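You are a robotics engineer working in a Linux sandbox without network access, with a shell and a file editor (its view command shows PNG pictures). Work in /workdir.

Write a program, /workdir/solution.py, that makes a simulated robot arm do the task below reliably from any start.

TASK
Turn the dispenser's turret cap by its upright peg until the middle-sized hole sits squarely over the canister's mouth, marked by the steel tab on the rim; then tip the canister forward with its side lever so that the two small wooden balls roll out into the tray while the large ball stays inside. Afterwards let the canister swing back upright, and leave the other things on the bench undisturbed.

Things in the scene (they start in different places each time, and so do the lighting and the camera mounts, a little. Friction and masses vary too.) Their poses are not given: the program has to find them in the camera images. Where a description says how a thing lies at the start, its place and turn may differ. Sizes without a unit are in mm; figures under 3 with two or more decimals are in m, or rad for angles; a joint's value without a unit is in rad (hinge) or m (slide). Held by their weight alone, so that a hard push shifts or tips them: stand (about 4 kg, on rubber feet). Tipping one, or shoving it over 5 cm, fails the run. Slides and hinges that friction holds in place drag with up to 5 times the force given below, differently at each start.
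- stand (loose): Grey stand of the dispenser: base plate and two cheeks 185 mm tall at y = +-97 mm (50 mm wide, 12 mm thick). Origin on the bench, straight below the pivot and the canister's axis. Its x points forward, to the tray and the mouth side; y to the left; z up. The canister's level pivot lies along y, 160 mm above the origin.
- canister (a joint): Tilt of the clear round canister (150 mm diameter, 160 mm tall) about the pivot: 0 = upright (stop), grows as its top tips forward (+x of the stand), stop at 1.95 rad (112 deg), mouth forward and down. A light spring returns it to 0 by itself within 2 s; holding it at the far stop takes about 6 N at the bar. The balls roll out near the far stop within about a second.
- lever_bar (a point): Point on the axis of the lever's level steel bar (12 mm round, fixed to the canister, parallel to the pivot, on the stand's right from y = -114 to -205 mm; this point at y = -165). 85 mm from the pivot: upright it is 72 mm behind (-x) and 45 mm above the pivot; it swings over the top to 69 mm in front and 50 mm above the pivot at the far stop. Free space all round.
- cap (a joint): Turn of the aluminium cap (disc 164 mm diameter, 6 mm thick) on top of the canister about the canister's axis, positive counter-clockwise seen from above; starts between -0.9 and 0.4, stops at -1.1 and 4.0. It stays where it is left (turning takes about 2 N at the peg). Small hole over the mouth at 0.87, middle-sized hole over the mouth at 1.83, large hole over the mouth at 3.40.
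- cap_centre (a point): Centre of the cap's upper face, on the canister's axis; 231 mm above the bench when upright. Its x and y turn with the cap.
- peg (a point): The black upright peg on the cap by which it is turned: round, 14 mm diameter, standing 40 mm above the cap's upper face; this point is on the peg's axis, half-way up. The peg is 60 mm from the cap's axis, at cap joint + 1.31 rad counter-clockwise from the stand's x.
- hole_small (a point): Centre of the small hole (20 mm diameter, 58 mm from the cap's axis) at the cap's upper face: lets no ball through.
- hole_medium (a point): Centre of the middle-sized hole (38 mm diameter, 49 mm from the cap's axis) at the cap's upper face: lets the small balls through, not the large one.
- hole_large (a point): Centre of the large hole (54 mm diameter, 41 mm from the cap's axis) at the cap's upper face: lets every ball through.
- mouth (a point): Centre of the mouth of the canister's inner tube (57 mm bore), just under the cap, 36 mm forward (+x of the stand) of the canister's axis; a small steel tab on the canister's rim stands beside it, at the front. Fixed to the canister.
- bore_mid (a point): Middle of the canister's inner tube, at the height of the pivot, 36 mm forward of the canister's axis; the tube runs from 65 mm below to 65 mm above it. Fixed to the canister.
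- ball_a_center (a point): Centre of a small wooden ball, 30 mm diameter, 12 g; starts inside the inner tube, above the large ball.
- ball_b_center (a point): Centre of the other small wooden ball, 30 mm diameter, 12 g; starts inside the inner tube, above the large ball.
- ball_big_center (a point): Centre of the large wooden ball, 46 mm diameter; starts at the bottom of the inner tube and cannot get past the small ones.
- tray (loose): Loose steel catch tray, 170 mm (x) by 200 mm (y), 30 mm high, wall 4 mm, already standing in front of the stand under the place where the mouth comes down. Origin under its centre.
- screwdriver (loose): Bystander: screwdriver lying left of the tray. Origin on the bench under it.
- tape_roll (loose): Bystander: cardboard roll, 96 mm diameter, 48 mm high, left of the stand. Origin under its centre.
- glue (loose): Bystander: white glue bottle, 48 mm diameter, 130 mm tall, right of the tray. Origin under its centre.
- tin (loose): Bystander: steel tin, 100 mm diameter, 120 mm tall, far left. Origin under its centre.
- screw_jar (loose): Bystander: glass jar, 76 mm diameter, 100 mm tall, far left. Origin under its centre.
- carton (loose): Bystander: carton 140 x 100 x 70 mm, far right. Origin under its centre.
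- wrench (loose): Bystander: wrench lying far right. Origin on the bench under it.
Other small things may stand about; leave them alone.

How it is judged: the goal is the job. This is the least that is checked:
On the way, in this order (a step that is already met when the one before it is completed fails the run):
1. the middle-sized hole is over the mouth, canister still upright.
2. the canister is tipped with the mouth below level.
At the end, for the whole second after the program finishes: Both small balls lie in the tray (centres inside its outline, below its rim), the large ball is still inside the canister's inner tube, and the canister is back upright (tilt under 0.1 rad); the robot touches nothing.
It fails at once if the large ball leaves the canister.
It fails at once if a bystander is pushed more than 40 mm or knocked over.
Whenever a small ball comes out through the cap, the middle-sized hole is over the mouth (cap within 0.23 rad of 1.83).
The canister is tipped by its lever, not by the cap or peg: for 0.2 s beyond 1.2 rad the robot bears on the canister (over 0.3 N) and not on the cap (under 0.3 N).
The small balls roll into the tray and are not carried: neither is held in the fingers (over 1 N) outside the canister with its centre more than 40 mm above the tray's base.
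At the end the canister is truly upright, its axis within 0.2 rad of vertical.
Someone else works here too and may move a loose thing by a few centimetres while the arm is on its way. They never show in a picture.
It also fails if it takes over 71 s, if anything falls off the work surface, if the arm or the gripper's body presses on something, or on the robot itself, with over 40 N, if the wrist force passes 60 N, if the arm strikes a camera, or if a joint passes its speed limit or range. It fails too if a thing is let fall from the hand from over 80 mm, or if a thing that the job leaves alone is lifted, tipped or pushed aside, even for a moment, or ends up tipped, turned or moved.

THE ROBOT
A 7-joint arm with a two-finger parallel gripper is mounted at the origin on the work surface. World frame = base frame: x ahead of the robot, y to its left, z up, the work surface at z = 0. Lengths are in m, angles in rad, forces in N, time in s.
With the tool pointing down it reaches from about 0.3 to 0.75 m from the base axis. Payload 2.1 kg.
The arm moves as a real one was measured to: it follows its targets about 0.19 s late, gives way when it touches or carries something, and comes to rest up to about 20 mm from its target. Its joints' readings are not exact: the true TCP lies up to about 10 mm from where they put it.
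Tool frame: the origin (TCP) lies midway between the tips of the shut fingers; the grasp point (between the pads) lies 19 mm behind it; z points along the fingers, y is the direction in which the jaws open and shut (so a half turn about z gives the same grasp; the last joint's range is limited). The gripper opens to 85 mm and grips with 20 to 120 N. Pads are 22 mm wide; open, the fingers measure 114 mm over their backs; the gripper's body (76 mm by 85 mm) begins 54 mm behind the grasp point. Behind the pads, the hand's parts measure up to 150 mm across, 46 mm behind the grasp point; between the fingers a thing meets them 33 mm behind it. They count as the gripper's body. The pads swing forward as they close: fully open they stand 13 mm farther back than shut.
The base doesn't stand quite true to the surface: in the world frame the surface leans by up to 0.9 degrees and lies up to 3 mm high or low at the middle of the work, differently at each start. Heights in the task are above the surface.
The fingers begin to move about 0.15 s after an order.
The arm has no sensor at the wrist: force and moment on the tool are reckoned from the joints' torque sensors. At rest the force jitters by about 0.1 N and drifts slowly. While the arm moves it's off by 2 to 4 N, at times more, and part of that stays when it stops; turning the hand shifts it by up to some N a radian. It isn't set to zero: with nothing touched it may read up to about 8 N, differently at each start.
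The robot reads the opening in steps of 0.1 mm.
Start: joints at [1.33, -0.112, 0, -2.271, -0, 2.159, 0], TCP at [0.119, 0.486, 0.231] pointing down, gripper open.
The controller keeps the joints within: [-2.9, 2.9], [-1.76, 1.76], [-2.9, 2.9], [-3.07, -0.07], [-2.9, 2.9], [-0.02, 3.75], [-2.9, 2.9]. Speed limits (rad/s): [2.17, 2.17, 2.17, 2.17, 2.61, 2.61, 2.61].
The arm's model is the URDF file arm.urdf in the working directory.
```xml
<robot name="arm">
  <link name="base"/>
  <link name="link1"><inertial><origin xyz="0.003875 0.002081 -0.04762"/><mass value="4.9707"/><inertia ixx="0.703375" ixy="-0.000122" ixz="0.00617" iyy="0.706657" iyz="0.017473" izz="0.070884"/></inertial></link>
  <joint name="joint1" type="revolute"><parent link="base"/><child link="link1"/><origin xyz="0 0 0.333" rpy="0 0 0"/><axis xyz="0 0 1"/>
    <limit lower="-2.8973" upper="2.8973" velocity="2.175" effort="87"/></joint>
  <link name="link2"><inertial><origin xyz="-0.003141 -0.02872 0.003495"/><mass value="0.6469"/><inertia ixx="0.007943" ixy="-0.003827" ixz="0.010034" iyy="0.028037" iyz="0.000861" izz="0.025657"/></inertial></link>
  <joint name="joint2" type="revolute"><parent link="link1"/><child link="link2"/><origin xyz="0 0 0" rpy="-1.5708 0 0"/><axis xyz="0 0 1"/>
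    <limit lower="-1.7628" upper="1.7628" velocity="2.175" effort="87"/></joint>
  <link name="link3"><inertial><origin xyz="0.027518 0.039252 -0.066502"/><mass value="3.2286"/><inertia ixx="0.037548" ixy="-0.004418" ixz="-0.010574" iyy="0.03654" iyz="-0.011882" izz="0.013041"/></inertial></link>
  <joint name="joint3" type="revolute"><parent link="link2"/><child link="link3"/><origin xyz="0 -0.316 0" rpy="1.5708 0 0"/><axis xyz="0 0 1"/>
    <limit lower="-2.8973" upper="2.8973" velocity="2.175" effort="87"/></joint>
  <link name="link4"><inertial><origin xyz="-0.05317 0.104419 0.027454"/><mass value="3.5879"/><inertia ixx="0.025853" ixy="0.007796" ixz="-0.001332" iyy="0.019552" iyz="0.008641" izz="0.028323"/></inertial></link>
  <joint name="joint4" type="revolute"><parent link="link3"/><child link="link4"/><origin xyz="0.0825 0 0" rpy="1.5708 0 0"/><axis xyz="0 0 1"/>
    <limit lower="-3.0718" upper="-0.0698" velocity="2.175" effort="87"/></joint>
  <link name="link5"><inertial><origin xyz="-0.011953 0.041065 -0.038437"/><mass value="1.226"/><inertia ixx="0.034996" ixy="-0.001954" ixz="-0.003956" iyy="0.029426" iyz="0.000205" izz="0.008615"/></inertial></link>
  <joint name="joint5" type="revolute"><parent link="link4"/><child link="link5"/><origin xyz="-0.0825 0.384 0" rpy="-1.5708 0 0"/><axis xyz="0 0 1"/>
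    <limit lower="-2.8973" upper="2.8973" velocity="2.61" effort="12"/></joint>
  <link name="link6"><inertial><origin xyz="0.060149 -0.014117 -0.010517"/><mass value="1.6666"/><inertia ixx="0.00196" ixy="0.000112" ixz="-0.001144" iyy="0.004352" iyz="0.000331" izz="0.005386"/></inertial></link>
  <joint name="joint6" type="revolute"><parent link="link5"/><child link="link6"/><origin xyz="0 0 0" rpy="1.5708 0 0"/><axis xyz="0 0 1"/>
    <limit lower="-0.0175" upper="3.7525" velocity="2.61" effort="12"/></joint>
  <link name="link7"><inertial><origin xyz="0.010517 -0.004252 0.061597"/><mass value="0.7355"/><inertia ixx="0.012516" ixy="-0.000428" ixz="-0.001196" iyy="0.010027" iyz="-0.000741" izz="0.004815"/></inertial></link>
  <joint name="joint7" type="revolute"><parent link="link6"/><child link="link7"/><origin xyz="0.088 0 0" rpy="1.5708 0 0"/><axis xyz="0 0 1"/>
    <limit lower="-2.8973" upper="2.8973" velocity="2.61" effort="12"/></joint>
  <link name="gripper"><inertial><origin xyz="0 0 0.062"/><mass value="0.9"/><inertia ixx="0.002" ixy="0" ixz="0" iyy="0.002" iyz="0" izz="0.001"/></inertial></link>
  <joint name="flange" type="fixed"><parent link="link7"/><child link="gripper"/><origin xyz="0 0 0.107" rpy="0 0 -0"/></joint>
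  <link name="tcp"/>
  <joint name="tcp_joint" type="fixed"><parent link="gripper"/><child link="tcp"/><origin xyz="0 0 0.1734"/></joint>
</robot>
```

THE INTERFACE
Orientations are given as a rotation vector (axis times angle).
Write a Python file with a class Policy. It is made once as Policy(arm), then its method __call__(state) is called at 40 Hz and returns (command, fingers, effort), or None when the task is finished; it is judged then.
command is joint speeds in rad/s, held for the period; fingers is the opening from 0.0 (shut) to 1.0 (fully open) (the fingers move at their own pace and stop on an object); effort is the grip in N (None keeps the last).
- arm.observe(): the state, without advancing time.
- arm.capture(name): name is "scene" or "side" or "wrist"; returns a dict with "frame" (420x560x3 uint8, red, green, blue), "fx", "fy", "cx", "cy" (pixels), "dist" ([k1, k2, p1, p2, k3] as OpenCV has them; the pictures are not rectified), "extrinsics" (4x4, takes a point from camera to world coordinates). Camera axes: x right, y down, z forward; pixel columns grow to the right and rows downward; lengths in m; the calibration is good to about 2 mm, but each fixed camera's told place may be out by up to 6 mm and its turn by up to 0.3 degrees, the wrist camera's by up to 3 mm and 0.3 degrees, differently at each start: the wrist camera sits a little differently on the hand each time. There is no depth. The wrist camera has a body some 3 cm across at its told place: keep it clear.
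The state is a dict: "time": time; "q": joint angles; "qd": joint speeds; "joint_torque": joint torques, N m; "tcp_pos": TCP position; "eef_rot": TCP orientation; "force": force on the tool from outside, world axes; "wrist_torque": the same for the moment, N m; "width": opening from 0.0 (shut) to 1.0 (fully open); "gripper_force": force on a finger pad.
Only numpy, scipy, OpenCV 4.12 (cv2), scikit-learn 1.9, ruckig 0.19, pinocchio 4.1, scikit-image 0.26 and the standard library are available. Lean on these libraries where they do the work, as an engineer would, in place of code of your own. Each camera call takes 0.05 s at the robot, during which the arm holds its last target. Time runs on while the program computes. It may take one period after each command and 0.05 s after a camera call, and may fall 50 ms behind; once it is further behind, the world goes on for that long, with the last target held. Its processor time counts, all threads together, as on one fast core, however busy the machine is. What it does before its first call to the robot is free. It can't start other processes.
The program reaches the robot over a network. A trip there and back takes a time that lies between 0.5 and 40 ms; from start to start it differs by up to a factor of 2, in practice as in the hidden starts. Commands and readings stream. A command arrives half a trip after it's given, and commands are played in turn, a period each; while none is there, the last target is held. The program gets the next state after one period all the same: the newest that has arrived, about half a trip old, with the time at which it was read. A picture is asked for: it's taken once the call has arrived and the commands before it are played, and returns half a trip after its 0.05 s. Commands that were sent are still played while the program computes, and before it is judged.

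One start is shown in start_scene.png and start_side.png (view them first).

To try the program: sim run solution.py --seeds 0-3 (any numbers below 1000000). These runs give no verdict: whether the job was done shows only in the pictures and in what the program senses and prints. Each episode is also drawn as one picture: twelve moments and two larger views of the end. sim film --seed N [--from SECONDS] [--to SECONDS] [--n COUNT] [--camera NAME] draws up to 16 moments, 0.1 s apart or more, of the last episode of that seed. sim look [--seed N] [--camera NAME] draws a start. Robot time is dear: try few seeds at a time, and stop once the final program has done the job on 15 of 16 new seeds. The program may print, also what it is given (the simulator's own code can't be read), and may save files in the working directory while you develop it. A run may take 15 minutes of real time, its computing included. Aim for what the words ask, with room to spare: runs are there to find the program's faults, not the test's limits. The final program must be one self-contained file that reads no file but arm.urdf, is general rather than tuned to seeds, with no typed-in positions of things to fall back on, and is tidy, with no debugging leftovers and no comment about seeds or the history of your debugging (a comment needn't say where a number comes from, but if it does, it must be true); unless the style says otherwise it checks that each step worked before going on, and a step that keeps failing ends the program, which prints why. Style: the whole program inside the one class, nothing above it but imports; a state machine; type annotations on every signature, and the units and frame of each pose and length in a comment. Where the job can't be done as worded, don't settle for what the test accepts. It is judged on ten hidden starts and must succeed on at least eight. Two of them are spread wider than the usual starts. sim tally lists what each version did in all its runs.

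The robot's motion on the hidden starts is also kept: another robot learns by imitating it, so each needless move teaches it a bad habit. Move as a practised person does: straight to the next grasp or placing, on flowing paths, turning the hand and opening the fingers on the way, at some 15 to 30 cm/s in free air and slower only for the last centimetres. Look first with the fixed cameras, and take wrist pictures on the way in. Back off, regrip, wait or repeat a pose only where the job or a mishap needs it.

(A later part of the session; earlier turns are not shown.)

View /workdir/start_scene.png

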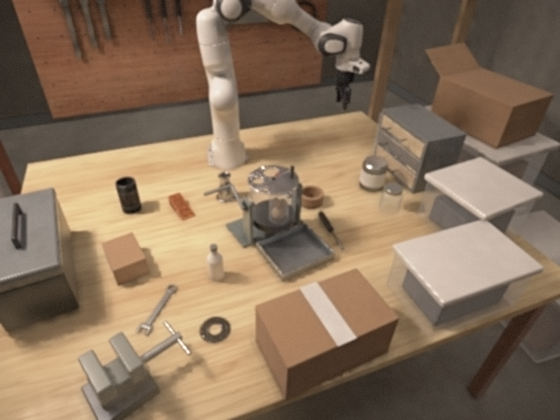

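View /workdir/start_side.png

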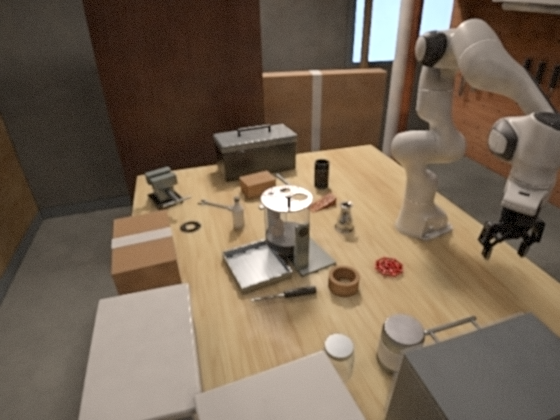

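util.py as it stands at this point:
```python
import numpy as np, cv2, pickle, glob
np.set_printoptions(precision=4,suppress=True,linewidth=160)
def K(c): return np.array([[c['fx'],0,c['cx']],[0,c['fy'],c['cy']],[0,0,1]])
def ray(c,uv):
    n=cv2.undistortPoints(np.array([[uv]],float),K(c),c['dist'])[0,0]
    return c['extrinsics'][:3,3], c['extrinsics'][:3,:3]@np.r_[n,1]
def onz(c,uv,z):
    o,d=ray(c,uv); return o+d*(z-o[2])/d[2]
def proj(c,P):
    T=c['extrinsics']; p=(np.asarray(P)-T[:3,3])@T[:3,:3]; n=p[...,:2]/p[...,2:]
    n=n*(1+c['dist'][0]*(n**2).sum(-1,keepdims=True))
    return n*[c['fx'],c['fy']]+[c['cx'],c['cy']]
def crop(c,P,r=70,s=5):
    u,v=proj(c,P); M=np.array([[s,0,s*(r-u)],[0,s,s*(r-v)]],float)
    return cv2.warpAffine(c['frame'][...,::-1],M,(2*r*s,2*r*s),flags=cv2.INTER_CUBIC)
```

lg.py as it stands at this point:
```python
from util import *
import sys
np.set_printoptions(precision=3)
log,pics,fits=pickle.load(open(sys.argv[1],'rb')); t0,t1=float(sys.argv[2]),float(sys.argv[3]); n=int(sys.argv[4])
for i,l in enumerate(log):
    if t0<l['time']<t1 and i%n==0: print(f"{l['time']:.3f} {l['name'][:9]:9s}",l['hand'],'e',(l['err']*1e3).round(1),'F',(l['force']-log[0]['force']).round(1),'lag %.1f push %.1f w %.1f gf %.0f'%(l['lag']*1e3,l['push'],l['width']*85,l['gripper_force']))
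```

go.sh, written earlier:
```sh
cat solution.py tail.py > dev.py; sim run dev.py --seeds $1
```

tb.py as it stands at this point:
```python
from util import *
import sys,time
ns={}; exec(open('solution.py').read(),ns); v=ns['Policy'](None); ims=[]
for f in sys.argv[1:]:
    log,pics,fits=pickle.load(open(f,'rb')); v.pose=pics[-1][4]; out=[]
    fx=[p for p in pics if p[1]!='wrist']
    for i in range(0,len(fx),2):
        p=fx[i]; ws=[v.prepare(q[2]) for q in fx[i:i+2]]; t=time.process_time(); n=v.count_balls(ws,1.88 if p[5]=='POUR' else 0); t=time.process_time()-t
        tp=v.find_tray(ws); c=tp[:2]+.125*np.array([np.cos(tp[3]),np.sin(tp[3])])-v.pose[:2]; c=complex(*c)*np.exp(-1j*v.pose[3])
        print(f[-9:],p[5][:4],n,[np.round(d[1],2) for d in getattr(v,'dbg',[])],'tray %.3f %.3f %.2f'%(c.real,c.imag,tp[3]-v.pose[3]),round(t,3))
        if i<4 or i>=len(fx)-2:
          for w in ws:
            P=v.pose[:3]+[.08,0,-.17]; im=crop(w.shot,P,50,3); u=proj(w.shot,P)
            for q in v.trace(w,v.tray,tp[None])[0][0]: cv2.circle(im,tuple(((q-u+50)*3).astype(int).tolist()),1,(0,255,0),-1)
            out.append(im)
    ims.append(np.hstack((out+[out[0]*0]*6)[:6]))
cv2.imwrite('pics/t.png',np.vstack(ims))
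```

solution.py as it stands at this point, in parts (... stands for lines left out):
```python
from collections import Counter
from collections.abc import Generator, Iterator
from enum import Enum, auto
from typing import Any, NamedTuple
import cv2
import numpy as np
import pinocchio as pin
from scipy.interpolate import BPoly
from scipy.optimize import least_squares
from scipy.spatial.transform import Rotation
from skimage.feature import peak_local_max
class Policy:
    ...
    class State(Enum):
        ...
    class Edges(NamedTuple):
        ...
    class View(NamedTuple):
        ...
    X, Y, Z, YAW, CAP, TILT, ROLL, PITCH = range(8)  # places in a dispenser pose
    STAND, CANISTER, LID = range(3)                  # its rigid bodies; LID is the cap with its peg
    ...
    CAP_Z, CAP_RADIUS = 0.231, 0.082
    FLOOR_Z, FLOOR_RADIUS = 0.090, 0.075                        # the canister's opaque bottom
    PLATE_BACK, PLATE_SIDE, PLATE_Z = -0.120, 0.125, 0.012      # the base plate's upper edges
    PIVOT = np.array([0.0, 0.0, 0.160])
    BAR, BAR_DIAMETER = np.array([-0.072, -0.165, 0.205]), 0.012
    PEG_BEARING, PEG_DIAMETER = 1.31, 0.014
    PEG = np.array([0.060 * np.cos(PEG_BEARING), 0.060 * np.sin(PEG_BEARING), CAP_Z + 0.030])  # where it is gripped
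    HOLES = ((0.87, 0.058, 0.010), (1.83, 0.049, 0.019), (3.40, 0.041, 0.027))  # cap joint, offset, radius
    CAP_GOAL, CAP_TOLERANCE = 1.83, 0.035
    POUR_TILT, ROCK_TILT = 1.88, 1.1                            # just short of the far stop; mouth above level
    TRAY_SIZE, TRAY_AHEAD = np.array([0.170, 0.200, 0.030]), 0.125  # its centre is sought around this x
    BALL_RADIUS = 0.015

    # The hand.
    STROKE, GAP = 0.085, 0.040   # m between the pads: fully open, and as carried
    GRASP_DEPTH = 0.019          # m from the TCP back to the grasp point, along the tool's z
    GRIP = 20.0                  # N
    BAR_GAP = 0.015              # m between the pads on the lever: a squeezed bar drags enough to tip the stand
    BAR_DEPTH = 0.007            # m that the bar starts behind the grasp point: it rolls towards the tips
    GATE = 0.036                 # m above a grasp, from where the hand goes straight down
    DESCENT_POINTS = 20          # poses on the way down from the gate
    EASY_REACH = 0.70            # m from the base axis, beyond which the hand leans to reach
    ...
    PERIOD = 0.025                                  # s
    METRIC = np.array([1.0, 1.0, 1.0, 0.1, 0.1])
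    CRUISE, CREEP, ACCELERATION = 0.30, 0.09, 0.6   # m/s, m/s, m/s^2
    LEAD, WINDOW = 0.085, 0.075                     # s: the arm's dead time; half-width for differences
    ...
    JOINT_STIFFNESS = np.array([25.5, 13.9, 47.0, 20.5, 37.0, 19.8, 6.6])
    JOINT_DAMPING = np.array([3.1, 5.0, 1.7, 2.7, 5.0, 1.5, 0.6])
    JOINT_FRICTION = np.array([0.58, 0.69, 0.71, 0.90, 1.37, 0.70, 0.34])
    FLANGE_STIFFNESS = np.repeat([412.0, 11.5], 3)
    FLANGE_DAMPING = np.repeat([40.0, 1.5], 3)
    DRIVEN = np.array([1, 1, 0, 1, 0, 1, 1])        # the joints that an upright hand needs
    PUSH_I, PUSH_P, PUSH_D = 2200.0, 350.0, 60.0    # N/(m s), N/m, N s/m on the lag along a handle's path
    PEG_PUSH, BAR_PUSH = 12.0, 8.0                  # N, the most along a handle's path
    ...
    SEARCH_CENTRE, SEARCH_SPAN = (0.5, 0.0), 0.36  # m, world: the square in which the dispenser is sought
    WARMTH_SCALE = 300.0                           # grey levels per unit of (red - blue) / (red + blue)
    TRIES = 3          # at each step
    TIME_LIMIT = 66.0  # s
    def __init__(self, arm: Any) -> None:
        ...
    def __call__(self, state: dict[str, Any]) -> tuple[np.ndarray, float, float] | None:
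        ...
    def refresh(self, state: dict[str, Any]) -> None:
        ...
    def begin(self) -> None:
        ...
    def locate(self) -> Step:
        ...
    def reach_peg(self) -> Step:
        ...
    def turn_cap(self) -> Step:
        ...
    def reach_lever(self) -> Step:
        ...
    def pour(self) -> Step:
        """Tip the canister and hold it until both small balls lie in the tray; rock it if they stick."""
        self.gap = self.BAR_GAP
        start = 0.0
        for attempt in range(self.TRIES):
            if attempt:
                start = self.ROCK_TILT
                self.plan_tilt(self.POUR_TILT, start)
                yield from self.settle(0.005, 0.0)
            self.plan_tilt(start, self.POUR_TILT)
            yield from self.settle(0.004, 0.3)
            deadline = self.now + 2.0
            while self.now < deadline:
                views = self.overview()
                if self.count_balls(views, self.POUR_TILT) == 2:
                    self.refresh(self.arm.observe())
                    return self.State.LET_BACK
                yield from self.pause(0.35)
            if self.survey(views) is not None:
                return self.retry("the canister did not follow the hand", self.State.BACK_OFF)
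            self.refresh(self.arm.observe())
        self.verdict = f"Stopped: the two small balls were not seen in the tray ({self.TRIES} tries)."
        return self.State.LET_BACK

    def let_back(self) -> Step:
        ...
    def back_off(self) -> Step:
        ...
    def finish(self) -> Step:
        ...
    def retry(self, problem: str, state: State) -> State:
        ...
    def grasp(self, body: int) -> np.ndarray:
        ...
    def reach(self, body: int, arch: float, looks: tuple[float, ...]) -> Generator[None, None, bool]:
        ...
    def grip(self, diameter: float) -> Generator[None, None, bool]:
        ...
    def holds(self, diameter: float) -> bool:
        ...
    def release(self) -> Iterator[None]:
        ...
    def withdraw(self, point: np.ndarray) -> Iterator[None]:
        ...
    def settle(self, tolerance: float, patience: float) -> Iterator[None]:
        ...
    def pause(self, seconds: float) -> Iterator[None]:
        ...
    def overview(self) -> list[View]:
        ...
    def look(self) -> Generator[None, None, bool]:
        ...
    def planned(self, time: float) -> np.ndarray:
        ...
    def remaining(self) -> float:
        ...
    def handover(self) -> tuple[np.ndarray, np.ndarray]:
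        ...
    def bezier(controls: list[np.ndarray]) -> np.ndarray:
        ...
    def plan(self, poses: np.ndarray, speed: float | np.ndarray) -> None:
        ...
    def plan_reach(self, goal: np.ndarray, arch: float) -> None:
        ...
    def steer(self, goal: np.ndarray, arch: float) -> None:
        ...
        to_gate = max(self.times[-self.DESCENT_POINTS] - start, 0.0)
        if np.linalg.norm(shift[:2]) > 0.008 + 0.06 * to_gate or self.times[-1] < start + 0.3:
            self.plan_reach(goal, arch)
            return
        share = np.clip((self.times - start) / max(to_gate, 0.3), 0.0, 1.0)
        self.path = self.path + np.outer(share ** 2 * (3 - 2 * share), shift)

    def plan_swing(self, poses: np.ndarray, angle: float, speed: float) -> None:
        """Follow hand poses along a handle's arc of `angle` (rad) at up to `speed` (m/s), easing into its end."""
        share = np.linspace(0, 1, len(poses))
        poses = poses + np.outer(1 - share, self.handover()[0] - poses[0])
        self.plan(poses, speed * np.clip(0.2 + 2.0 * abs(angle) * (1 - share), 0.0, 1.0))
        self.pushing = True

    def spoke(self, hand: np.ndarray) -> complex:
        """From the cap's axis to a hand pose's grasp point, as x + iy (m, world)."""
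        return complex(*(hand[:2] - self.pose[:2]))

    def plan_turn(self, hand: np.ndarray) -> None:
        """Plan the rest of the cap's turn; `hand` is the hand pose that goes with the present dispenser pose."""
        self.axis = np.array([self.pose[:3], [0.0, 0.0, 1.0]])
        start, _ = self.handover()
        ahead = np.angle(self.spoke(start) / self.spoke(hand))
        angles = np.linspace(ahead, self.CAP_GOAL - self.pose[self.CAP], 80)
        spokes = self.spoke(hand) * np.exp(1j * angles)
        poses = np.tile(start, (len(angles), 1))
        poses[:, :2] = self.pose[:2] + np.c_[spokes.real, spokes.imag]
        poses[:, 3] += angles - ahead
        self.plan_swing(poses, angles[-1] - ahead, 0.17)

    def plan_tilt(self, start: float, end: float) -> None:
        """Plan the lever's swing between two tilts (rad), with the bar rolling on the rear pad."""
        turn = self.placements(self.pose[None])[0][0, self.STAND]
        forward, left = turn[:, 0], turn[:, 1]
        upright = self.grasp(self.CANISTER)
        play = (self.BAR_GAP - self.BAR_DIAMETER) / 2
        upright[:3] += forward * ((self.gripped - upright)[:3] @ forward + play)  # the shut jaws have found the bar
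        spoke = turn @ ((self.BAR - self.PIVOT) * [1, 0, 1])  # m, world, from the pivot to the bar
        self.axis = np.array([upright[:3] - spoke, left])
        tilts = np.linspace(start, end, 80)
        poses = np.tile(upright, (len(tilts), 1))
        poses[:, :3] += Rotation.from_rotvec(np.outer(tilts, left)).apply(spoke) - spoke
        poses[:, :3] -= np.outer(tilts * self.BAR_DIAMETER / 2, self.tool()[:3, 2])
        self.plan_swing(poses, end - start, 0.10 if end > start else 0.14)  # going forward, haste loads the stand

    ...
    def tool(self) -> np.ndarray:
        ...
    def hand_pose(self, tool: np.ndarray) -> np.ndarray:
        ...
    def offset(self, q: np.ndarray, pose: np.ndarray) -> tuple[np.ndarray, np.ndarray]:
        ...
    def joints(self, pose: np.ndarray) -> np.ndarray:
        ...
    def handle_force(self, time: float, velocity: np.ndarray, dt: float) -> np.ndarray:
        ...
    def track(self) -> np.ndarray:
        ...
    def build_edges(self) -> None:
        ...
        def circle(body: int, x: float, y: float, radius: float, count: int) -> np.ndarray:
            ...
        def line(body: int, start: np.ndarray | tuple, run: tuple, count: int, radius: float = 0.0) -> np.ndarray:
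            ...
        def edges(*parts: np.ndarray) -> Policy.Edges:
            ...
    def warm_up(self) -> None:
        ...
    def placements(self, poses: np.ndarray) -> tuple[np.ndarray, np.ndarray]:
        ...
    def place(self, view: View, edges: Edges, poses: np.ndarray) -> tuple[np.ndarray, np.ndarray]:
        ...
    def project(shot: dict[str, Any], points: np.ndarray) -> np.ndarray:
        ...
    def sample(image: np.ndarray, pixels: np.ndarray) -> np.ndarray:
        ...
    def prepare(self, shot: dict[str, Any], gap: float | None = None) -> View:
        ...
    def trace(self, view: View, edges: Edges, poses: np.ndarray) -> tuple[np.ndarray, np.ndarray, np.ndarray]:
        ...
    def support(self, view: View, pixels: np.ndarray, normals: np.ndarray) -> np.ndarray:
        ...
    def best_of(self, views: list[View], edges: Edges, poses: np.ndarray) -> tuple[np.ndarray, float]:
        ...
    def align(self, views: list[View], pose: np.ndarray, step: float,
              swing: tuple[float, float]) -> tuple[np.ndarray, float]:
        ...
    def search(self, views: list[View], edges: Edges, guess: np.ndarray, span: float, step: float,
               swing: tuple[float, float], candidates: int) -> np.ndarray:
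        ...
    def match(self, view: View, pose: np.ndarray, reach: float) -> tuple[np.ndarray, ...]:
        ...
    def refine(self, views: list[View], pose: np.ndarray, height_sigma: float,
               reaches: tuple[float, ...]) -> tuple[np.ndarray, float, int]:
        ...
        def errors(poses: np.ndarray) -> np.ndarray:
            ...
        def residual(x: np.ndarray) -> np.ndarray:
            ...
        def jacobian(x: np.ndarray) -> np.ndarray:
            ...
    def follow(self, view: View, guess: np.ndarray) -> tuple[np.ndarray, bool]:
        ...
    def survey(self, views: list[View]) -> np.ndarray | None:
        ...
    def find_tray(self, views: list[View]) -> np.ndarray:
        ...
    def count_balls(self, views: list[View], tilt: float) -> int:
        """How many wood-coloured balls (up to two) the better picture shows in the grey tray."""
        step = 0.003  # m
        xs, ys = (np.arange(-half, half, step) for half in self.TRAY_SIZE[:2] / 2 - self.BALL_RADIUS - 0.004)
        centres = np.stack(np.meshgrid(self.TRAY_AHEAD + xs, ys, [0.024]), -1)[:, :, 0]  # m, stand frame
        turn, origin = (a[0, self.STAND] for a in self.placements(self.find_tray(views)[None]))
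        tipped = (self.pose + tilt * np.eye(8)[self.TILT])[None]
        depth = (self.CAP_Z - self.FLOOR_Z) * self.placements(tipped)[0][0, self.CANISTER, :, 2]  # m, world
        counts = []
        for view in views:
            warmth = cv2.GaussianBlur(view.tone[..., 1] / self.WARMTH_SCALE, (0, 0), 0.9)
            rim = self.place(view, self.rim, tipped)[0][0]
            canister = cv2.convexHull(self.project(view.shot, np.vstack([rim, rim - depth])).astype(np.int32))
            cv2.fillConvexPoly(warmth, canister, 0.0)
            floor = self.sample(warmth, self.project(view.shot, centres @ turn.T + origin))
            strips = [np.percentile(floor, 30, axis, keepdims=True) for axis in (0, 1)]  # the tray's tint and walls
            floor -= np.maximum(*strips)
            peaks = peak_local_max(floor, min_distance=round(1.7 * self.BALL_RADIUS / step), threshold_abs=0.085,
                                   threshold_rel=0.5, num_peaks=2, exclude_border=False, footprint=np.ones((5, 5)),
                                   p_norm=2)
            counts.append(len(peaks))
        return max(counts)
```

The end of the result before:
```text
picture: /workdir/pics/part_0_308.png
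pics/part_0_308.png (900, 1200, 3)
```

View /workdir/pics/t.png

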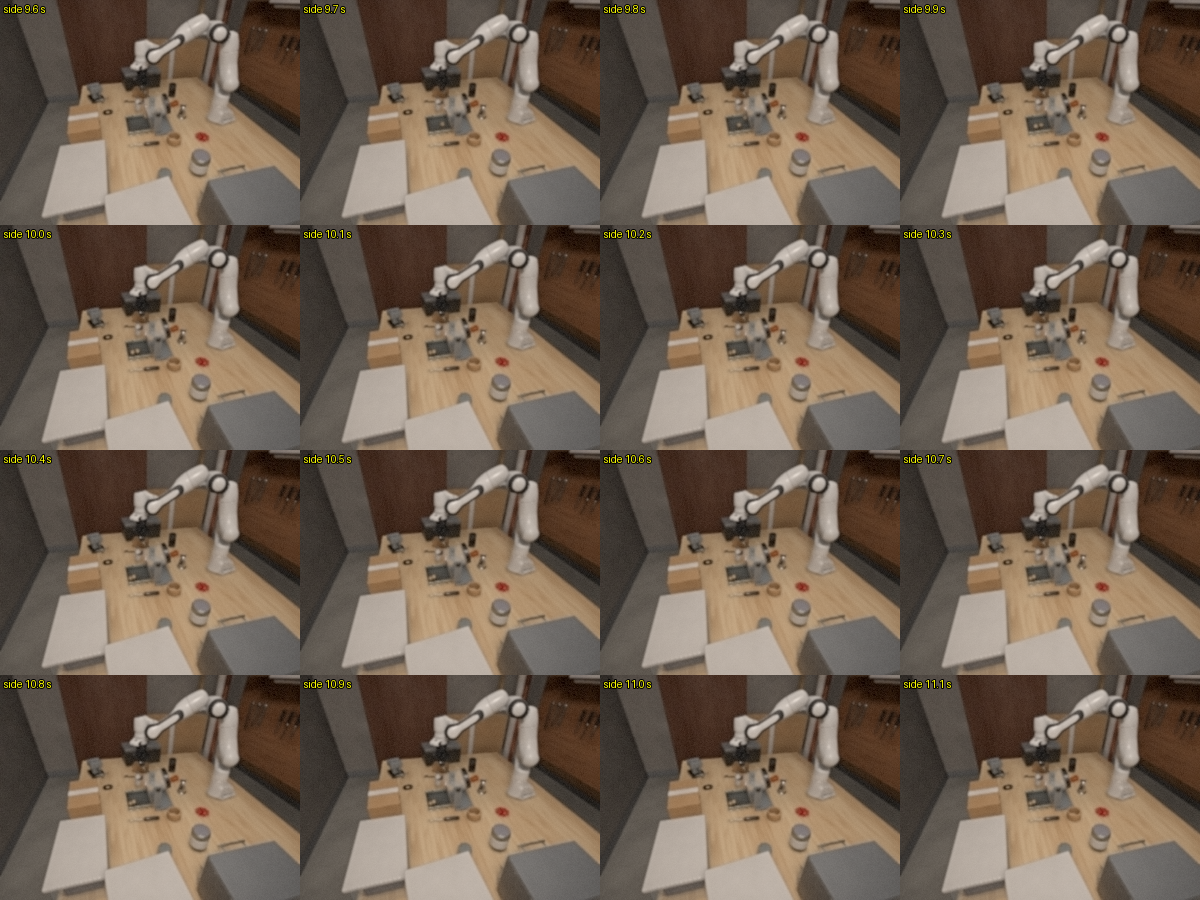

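```bash
cd /workdir; python - <<'E'
s=open('solution.py').read()
def rep(a,b):
    global s
    assert s.count(a)==1,a
    s=s.replace(a,b)
a=s.index("    def plan_swing("); b=s.index("    def spoke(")
s=s[:a]+'''    def plan_swing(self, poses: np.ndarray, speed: float | np.ndarray) -> None:
        """Take the held handle along these hand poses within `speed` (m/s), blending in from the plan so far."""
        self.plan(poses + np.outer(np.linspace(1, 0, len(poses)), self.handover()[0] - poses[0]), speed)
        self.pushing = True

'''+s[b:]
rep("self.plan_swing(poses, angles[-1] - ahead, 0.17)","self.plan_swing(poses, np.interp(np.abs(angles[-1] - angles), [0.0, 0.4], [0.034, 0.17]))  # ease into the end")
rep("        self.plan_swing(poses, end - start, 0.10 if end > start else 0.14)  # going forward, haste loads the stand\n",
"""        # Slowly over the top, where the push could tip the stand; then briskly, so the balls leave a low mouth.
        self.plan_swing(poses, np.interp(tilts, [1.1, 1.45], [0.10, 0.135]) if end > start else 0.13)
""")
rep("POUR_TILT, ROCK_TILT = 1.88","POUR_TILT, ROCK_TILT = 1.90")
rep("""            deadline = self.now + 2.0
            while self.now < deadline:
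                views""","""            deadline = self.now + 2.0
            while self.now < deadline:
                yield from self.pause(0.2)
                views""")
rep("""                yield from self.pause(0.35)
""","")
rep("""            counts.append(len(peaks))
""","""            sight = view.shot["extrinsics"][:3, 3] - origin
            footprint = np.pi * (self.BALL_RADIUS / step) ** 2 * np.linalg.norm(sight) / sight[2]  # cells, of one ball
            merged = np.count_nonzero(floor > max(0.5 * floor.max(), 0.05)) > 1.5 * footprint
            counts.append(2 if merged and len(peaks) else len(peaks))
""")
open('solution.py','w').write(s)
E
cat > ta.py <<'E'
from util import *
import sys
s=open('solution.py').read().replace("            counts.append(2 if","            print('  ',len(peaks),'%.2f %.2f'%(floor.max(),np.count_nonzero(floor > max(0.5 * floor.max(), 0.05))/footprint),end='')\n            counts.append(2 if")
ns={}; exec(s,ns); v=ns['Policy'](None)
for f in sys.argv[1:]:
    log,pics,fits=pickle.load(open(f,'rb')); v.pose=pics[-1][4]; fx=[p for p in pics if p[1]!='wrist']
    for i in range(0,len(fx),2):
        print(' |',fx[i][5][0],end=''); v.count_balls([v.prepare(q[2]) for q in fx[i:i+2]],1.9 if fx[i][5]=='POUR' else 0)
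    print()
E
python ta.py $(ls data/old/r_* | tail -n +3) data/r_*; mv data/r_* data/old; bash go.sh 308 | grep -v fit;  python ta.py data/r_*; python lg.py data/r_* 9 11 2; sim tally | tail -1
```

```text
 | l   0 0.01 0.00   0 0.03 0.00 | P   2 0.16 1.25   2 0.21 2.48 | P   2 0.13 0.94   2 0.20 2.42 | P   1 0.13 0.59   2 0.12 2.67 | P   2 0.15 0.67   2 0.15 1.76 | P   2 0.16 0.72   2 0.18 1.61 | P   2 0.15 0.88   2 0.16 1.88 | P   2 0.14 0.94   2 0.17 1.87 | P   2 0.15 0.93   2 0.18 2.00 | F   2 0.16 0.68   2 0.17 2.08
 | l   0 0.01 0.00   0 0.03 0.00 | P   2 0.14 1.23   2 0.17 2.82 | F   2 0.12 1.08   0 0.08 1.49
 | l   0 0.01 0.00   0 0.02 0.00 | P   2 0.12 1.34   2 0.19 2.12 | F   2 0.14 1.66   2 0.18 1.28
 | l   0 0.01 0.00   0 0.02 0.00 | P   2 0.13 1.65   1 0.14 3.05 | F   2 0.15 1.79   2 0.14 1.84
 | l   0 0.02 0.00   0 0.01 0.00 | P   2 0.12 1.83   1 0.17 2.78 | F   2 0.16 2.07   2 0.16 2.29
 | l   0 0.04 0.00   0 0.02 0.00 | P   2 0.18 0.88   1 0.17 2.59 | F   2 0.20 0.48   2 0.13 1.75
 | l   0 0.01 0.00   0 0.01 0.00 | P   1 0.10 1.30   2 0.17 1.45 | F   2 0.13 1.73   2 0.16 0.95
 | l   0 0.01 0.00   0 0.03 0.00 | P   2 0.12 2.08   2 0.16 1.41 | F   2 0.13 1.80   2 0.15 0.97
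 | l   0 0.02 0.00   0 0.02 0.00 | L   0 0.02 0.00   0 0.02 0.00 | P   2 0.15 1.17   2 0.17 2.15 | F   2 0.17 0.70   2 0.17 1.72
 | l   0 0.01 0.00   0 0.05 0.00 | P   2 0.14 1.31   1 0.17 2.89 | F   2 0.13 1.13   2 0.14 2.46
 | l   0 0.01 0.00   0 0.04 0.00 | P   2 0.13 1.49   2 0.17 1.49 | F   2 0.13 1.43   2 0.14 1.12
 | l   0 0.02 0.00   0 0.02 0.00 | P   2 0.11 1.61   2 0.16 2.20 | F   2 0.12 1.65   2 0.16 1.27
 | l   0 0.01 0.00   0 0.01 0.00 | P   2 0.13 1.38   2 0.18 2.04 | F   2 0.14 1.21   2 0.18 1.35
 | l   0 0.01 0.00   0 0.02 0.00 | P   1 0.09 1.87   1 0.16 2.39 | P   2 0.13 1.10   2 0.14 1.62 | F   2 0.12 1.78   2 0.17 1.54
 | l   0 0.01 0.00   0 0.05 0.01 | P   2 0.13 2.03   1 0.19 2.12 | F   2 0.14 2.31   2 0.13 2.23
 | l   0 0.02 0.00   0 0.02 0.00 | P   2 0.10 1.37   2 0.12 2.21 | F   2 0.11 1.06   2 0.13 1.61
 | l   0 0.01 0.00   0 0.01 0.00 | P   2 0.13 1.44   2 0.15 1.86 | F   2 0.13 1.70   2 0.15 1.24
 | l   0 0.02 0.00   0 0.02 0.00 | P   2 0.13 1.56   2 0.22 1.85 | F   2 0.11 0.82   2 0.14 1.34
 | l   0 0.01 0.00   0 0.01 0.00 | P   1 0.11 2.77   2 0.23 1.21 | F   2 0.10 2.04   2 0.21 0.85
seed 308: ran (13.98 s, 0.24 s of it while the program computed)
  peaks (forces smoothed over 0.04 s; joint_speed as a share of its limit): {'wrist_N': 7.68, 'joint_speed': 0.65}
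  printed:
    0.31 REACH_PEG err [0. 0. 0.] push 0.0
    3.74 TURN_CAP err [ 0.097 -1.392 -0.519] push 0.0
    5.82 REACH_LEVER err [-2.279 -1.074 -0.454] push 0.0
    7.72 POUR err [ 0.985  0.486 -0.108] push 0.0
    9.87 LET_BACK err [-0.554  0.415  0.092] push 6.2
    11.69 FINISH err [ 0.875 -2.462  2.543] push 0.0
    Done: both small balls are in the tray and the canister is upright.
    data/r_1799218293.269.pkl
seed 308 drawn, picture: /workdir/pics/film_53_308.png
1 run
 | l   0 0.01 0.00   0 0.02 0.00 | P   1 0.14 1.96   1 0.16 2.60 | F   2 0.13 1.40   2 0.14 1.67
9.017 POUR      [ 0.514 -0.197  0.251  1.513 -0.004] e [ 0.8  0.7 -1.3] F [-7.3 -2.1  2.3] lag 0.8 push 5.4 w 15.0 gf 3
9.067 POUR      [ 0.52  -0.197  0.25   1.513 -0.004] e [ 1.   0.7 -1.3] F [-6.9 -2.   1.8] lag 0.9 push 5.5 w 15.0 gf 3
9.117 POUR      [ 0.526 -0.197  0.249  1.513 -0.004] e [ 1.   0.7 -1.4] F [-7.4 -1.6  3.3] lag 1.0 push 5.6 w 15.0 gf 3
9.167 POUR      [ 0.532 -0.198  0.247  1.513 -0.004] e [ 1.1  0.7 -1.4] F [-6.5 -2.1  3.4] lag 1.1 push 5.7 w 15.0 gf 3
9.217 POUR      [ 0.538 -0.198  0.245  1.513 -0.004] e [ 1.2  0.6 -1.6] F [-6.1 -2.1  3.3] lag 1.3 push 5.8 w 15.0 gf 3
9.267 POUR      [ 0.544 -0.198  0.242  1.513 -0.003] e [ 1.5  0.6 -1.7] F [-6.2 -1.1  4. ] lag 1.6 push 6.0 w 15.0 gf 3
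9.317 POUR      [ 0.55  -0.199  0.239  1.513 -0.003] e [ 1.5  0.5 -2. ] F [-6.  -1.3  3.3] lag 1.8 push 6.2 w 15.0 gf 3
9.367 POUR      [ 0.555 -0.199  0.235  1.514 -0.003] e [ 1.4  0.5 -2.1] F [-5.3 -1.1  2.4] lag 1.7 push 6.4 w 15.0 gf 3
9.417 POUR      [ 0.559 -0.199  0.232  1.514 -0.004] e [ 0.9  0.4 -1.8] F [-6.  -0.7  3.5] lag 1.2 push 6.5 w 15.0 gf 3
9.467 POUR      [ 0.562 -0.199  0.229  1.515 -0.004] e [ 0.4  0.4 -1.3] F [-5.2 -0.8  2.9] lag 0.5 push 6.6 w 15.0 gf 2
9.517 POUR      [ 0.564 -0.199  0.227  1.516 -0.003] e [-0.2  0.5 -0.6] F [-5.7  0.2  3.7] lag -0.3 push 6.6 w 15.0 gf 2
9.567 POUR      [ 0.565 -0.2    0.226  1.517 -0.003] e [-0.4  0.5 -0.3] F [-5.9  0.6  3.6] lag -0.6 push 6.5 w 15.0 gf 2
9.617 POUR      [ 0.565 -0.199  0.226  1.517 -0.002] e [-0.6  0.4  0.1] F [-5.8  0.3  3.2] lag -0.8 push 6.5 w 15.0 gf 2
9.667 POUR      [ 0.565 -0.2    0.226  1.517 -0.002] e [-0.5  0.5  0.1] F [-6.5  0.6  3.5] lag -0.8 push 6.4 w 15.0 gf 2
9.717 POUR      [ 0.565 -0.199  0.226  1.517 -0.002] e [-0.5  0.4  0.1] F [-6.2  0.8  2.5] lag -0.8 push 6.3 w 15.0 gf 2
9.767 LET_BACK  [ 0.565 -0.199  0.226  1.517 -0.002] e [-0.5  0.4  0.1] F [-7.   1.   2.6] lag -0.8 push 6.2 w 15.0 gf 2
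9.917 LET_BACK  [ 0.565 -0.199  0.226  1.517 -0.002] e [-0.5  0.4  0.1] F [-7.1  1.1  2.5] lag -0.8 push 6.1 w 15.0 gf 2
9.967 LET_BACK  [ 0.565 -0.199  0.226  1.517 -0.002] e [-0.5  0.4  0.1] F [-6.9  1.   2.4] lag -0.8 push 6.0 w 15.0 gf 3
10.017 LET_BACK  [ 0.565 -0.199  0.226  1.517 -0.002] e [-0.5  0.4  0.1] F [-6.9  0.9  2.6] lag -0.8 push 5.9 w 15.0 gf 2
10.067 LET_BACK  [ 0.565 -0.199  0.226  1.517 -0.002] e [-1.1  0.4  0.7] F [-5.6  0.1  2.2] lag -1.5 push 5.8 w 15.0 gf 2
10.117 LET_BACK  [ 0.565 -0.199  0.226  1.517 -0.003] e [-1.6  0.3  1. ] F [-4.5 -1.7  1.2] lag -2.1 push 5.5 w 15.0 gf 2
10.167 LET_BACK  [ 0.563 -0.199  0.228  1.516 -0.003] e [-2.3  0.5  1.6] F [-4.1 -2.5  0.4] lag -3.0 push 5.2 w 15.0 gf 2
10.217 LET_BACK  [ 0.56  -0.199  0.231  1.514 -0.003] e [-2.9  0.6  1.9] F [-3.6 -3.2  0.2] lag -3.7 push 4.8 w 15.0 gf 1
10.267 LET_BACK  [ 0.555 -0.199  0.235  1.514 -0.003] e [-3.5  0.7  2. ] F [-4.3 -3.1 -0.5] lag -4.3 push 4.4 w 15.0 gf 1
10.317 LET_BACK  [ 0.55  -0.199  0.238  1.514 -0.002] e [-3.7  0.8  1.7] F [-3.6 -2.8 -1.2] lag -4.2 push 3.9 w 15.0 gf 1
10.367 LET_BACK  [ 0.544 -0.198  0.242  1.515 -0.001] e [-3.6  0.8  1.2] F [-3.3 -2.3 -0.7] lag -4.0 push 3.5 w 15.0 gf 1
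10.417 LET_BACK  [ 0.538 -0.198  0.244  1.515 -0.001] e [-3.5  0.9  0.9] F [-3.5 -1.6 -1.8] lag -3.8 push 3.0 w 15.0 gf 1
10.467 LET_BACK  [ 0.532 -0.198  0.247  1.515 -0.002] e [-3.5  0.9  0.5] F [-3.8 -1.5 -2.8] lag -3.7 push 2.6 w 15.0 gf 1
10.517 LET_BACK  [ 0.525 -0.197  0.248  1.515 -0.001] e [-3.2  0.9  0.1] F [-4.1 -1.1 -2.2] lag -3.3 push 2.3 w 15.0 gf 1
10.567 LET_BACK  [ 0.518 -0.197  0.25   1.515 -0.   ] e [-2.8  0.9 -0.3] F [-3.4 -1.1 -1.1] lag -2.8 push 1.9 w 15.0 gf 1
10.617 LET_BACK  [ 0.511 -0.197  0.25   1.515 -0.   ] e [-2.6  1.  -0.5] F [-1.9 -2.4 -1.4] lag -2.6 push 1.6 w 15.0 gf 1
10.667 LET_BACK  [ 0.505 -0.196  0.251  1.515 -0.001] e [-2.7  1.  -0.8] F [-2.1 -3.3 -1. ] lag -2.7 push 1.3 w 15.0 gf 1
10.717 LET_BACK  [ 0.498 -0.196  0.25   1.515 -0.001] e [-2.6  0.9 -1. ] F [-2.1 -4.1 -1.9] lag -2.6 push 1.1 w 15.0 gf 1
10.767 LET_BACK  [ 0.492 -0.196  0.249  1.515 -0.001] e [-2.3  1.  -1.2] F [-1.8 -3.1 -1.2] lag -2.4 push 0.8 w 15.0 gf 1
10.817 LET_BACK  [ 0.485 -0.195  0.248  1.515 -0.   ] e [-2.   0.9 -1.4] F [-1.8 -2.4 -1.8] lag -2.0 push 0.6 w 15.0 gf 1
10.867 LET_BACK  [ 0.479 -0.195  0.246  1.515 -0.   ] e [-1.7  0.9 -1.5] F [-0.2 -1.2 -0.4] lag -1.8 push 0.4 w 15.0 gf 0
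10.917 LET_BACK  [ 0.473 -0.194  0.244  1.515 -0.   ] e [-1.7  0.8 -1.7] F [-0.3 -1.1 -0.1] lag -1.8 push 0.2 w 15.0 gf 0
10.967 LET_BACK  [ 0.467 -0.194  0.241  1.515 -0.   ] e [-1.6  0.8 -1.8] F [-1.1 -0.6 -0.2] lag -1.8 push -0.0 w 15.0 gf 0
The program as it stands hasn't run.
```

```bash
cd /workdir; sed -i 's/> 1.5 \* footprint/> 1.9 * footprint/' solution.py; sim tally | tail -3; sim run solution.py --seeds 400-403 | grep -v drawn; sim tally | tail -1
```

```text
version 10, solution.py: 16 runs, on seeds 300-315; peak wrist force 9 N, highest fall 90 mm, largest shift of a thing to be left alone 0 mm
version 11, dev.py: 1 runs, on seeds 308; peak wrist force 8 N, highest fall 48 mm, largest shift of a thing to be left alone 0 mm
The program as it stands hasn't run.
seed 400: ran (14.83 s, 0.27 s of it while the program computed)
  peaks (forces smoothed over 0.04 s; joint_speed as a share of its limit): {'wrist_N': 8.9, 'joint_speed': 0.62}
  printed:
    Done: both small balls are in the tray and the canister is upright.
seed 401: ran (14.66 s, 0.29 s of it while the program computed)
  peaks (forces smoothed over 0.04 s; joint_speed as a share of its limit): {'wrist_N': 7.83, 'joint_speed': 0.65}
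  printed:
    Done: both small balls are in the tray and the canister is upright.
seed 402: ran (14.37 s, 0.26 s of it while the program computed)
  peaks (forces smoothed over 0.04 s; joint_speed as a share of its limit): {'wrist_N': 7.99, 'joint_speed': 0.64}
  printed:
    Done: both small balls are in the tray and the canister is upright.
seed 403: ran (13.99 s, 0.31 s of it while the program computed)
  peaks (forces smoothed over 0.04 s; joint_speed as a share of its limit): {'wrist_N': 8.38, 'joint_speed': 0.65}
  printed:
    Done: both small balls are in the tray and the canister is upright.
4 run
version 12, solution.py as it stands: 4 runs, on seeds 400-403; peak wrist force 9 N, highest fall 61 mm, largest shift of a thing to be left alone 0 mm
```

```bash
cd /workdir; sim run solution.py --seeds 404-409 | grep -v "drawn\|printed"; sim tally | tail -1; sim run solution.py --seeds 410-415 | grep -v "drawn\|printed"; sim tally | tail -1; python - <<'E'
import cv2,glob,numpy as np
ims=[]
for s in range(400,416):
    im=cv2.imread(glob.glob(f'pics/film_*_{s}.png')[0]); a=im[675:]
    b=cv2.resize(a[165:365,760:1010],None,fx=1.8,fy=1.8,interpolation=cv2.INTER_CUBIC); cv2.putText(b,str(s),(5,25),0,.8,(0,255,0),2); ims.append(b)
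cv2.imwrite('pics/t.png',np.vstack([np.hstack(ims[i:i+4]) for i in range(0,16,4)]))
E
```

View /workdir/pics/t.png

```text
seed 404: ran (14.27 s, 0.26 s of it while the program computed)
  peaks (forces smoothed over 0.04 s; joint_speed as a share of its limit): {'wrist_N': 7.81, 'joint_speed': 0.66}
    Done: both small balls are in the tray and the canister is upright.
seed 405: ran (14.92 s, 0.17 s of it while the program computed)
  peaks (forces smoothed over 0.04 s; joint_speed as a share of its limit): {'wrist_N': 8.09, 'joint_speed': 0.65}
    Done: both small balls are in the tray and the canister is upright.
seed 406: ran (15.17 s, 0.26 s of it while the program computed)
  peaks (forces smoothed over 0.04 s; joint_speed as a share of its limit): {'wrist_N': 8.93, 'joint_speed': 0.64}
    Done: both small balls are in the tray and the canister is upright.
seed 407: ran (14.41 s, 0.25 s of it while the program computed)
  peaks (forces smoothed over 0.04 s; joint_speed as a share of its limit): {'wrist_N': 8.13, 'joint_speed': 0.65}
    Done: both small balls are in the tray and the canister is upright.
seed 408: ran (13.74 s, 0.36 s of it while the program computed)
  peaks (forces smoothed over 0.04 s; joint_speed as a share of its limit): {'wrist_N': 7.8, 'joint_speed': 0.66}
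    Done: both small balls are in the tray and the canister is upright.
seed 409: ran (14.24 s, 0.31 s of it while the program computed)
  peaks (forces smoothed over 0.04 s; joint_speed as a share of its limit): {'wrist_N': 7.87, 'joint_speed': 0.64}
    Done: both small balls are in the tray and the canister is upright.
6 run
version 12, solution.py as it stands: 10 runs, on seeds 400-409; peak wrist force 9 N, highest fall 75 mm, largest shift of a thing to be left alone 0 mm
seed 410: ran (15.12 s, 0.22 s of it while the program computed)
  peaks (forces smoothed over 0.04 s; joint_speed as a share of its limit): {'wrist_N': 8.25, 'joint_speed': 0.65}
    Done: both small balls are in the tray and the canister is upright.
seed 411: ran (13.47 s, 0.28 s of it while the program computed)
  peaks (forces smoothed over 0.04 s; joint_speed as a share of its limit): {'wrist_N': 7.78, 'joint_speed': 0.67}
    Done: both small balls are in the tray and the canister is upright.
seed 412: ran (14.64 s, 0.25 s of it while the program computed)
  peaks (forces smoothed over 0.04 s; joint_speed as a share of its limit): {'wrist_N': 8.0, 'joint_speed': 0.65}
    Done: both small balls are in the tray and the canister is upright.
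seed 413: ran (14.86 s, 0.2 s of it while the program computed)
  peaks (forces smoothed over 0.04 s; joint_speed as a share of its limit): {'wrist_N': 11.3, 'joint_speed': 0.61}
    Done: both small balls are in the tray and the canister is upright.
seed 414: ran (15.0 s, 0.34 s of it while the program computed)
  peaks (forces smoothed over 0.04 s; joint_speed as a share of its limit): {'wrist_N': 7.93, 'joint_speed': 0.64}
    Done: both small balls are in the tray and the canister is upright.
seed 415: ran (14.08 s, 0.29 s of it while the program computed)
  peaks (forces smoothed over 0.04 s; joint_speed as a share of its limit): {'wrist_N': 7.92, 'joint_speed': 0.65}
    Done: both small balls are in the tray and the canister is upright.
6 run
version 12, solution.py as it stands: 16 runs, on seeds 400-415; peak wrist force 11 N, highest fall 75 mm, largest shift of a thing to be left alone 0 mm
```

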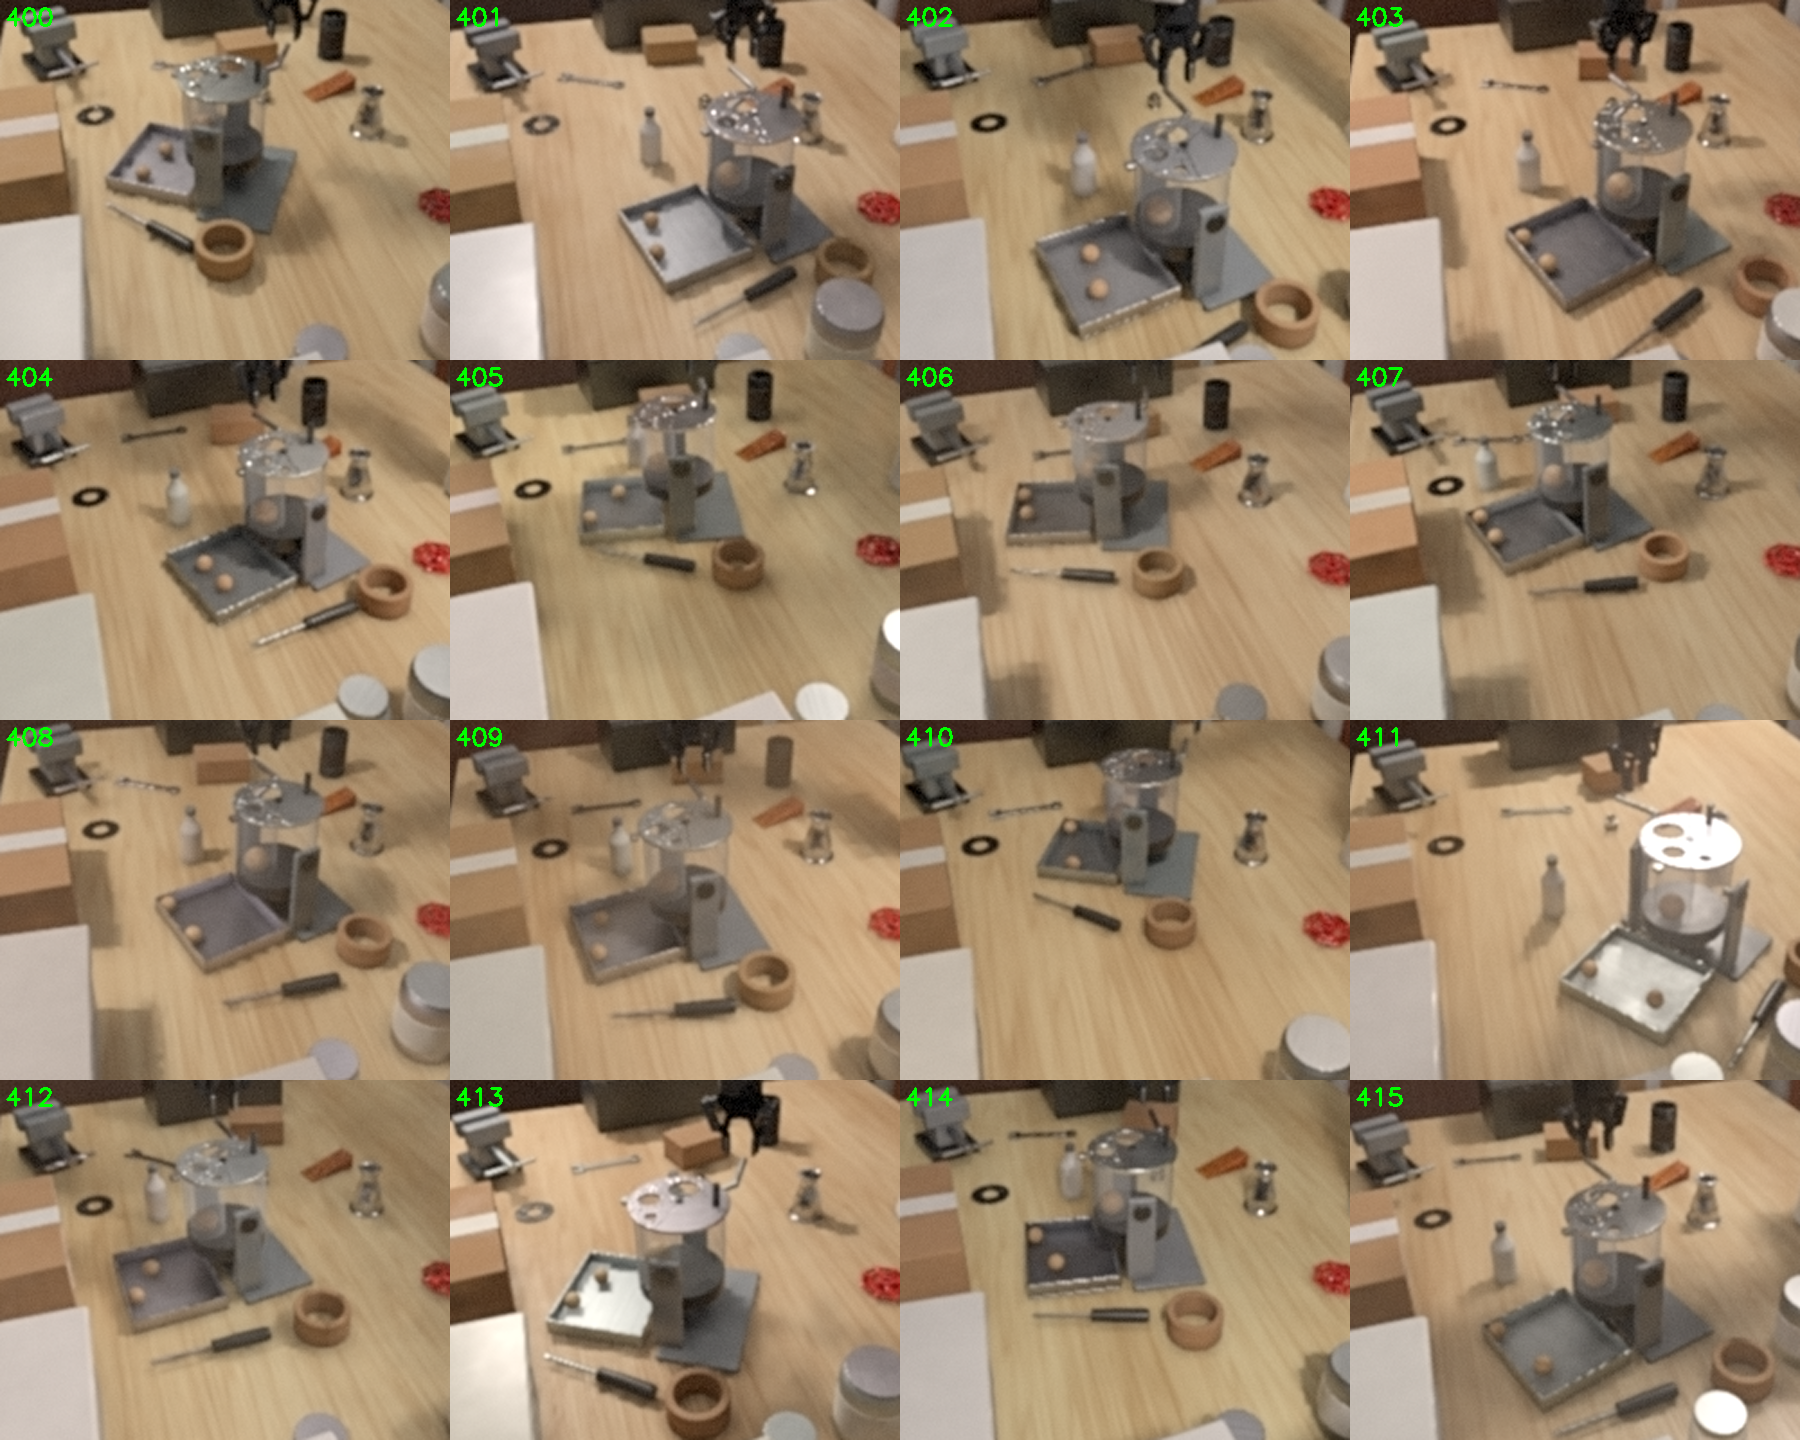

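```bash
cd /workdir; mkdir -p dev; mv dev.py dev2.py df.py ev.py go.sh ident.py lg.py meas.py off.py old.py ov.py pour.py probe?.py ta.py tail.py tb.py ts.py tv.py util.py vis.py data dev/; rm -rf __pycache__; python - <<'E'
import ast
s=open('solution.py').read(); t=ast.parse(s); print({type(n).__name__ for n in t.body}, len(s.splitlines()), max(map(len,s.splitlines())))
print([x.name for x in ast.walk(t) if isinstance(x,ast.FunctionDef) and (x.returns is None or s.count(x.name)<2)])
E
grep -n "print(" solution.py; ls; sim tally | tail -1
```

```text
{'ImportFrom', 'Import', 'ClassDef'} 801 120
['__init__', '__call__']
142:            print("Stopped: out of time.")
266:        print(self.verdict or "Done: both small balls are in the tray and the canister is upright.")
arm.urdf
dev
pics
solution.py
start_scene.png
start_side.png
version 12, solution.py as it stands: 16 runs, on seeds 400-415; peak wrist force 11 N, highest fall 75 mm, largest shift of a thing to be left alone 0 mm
```

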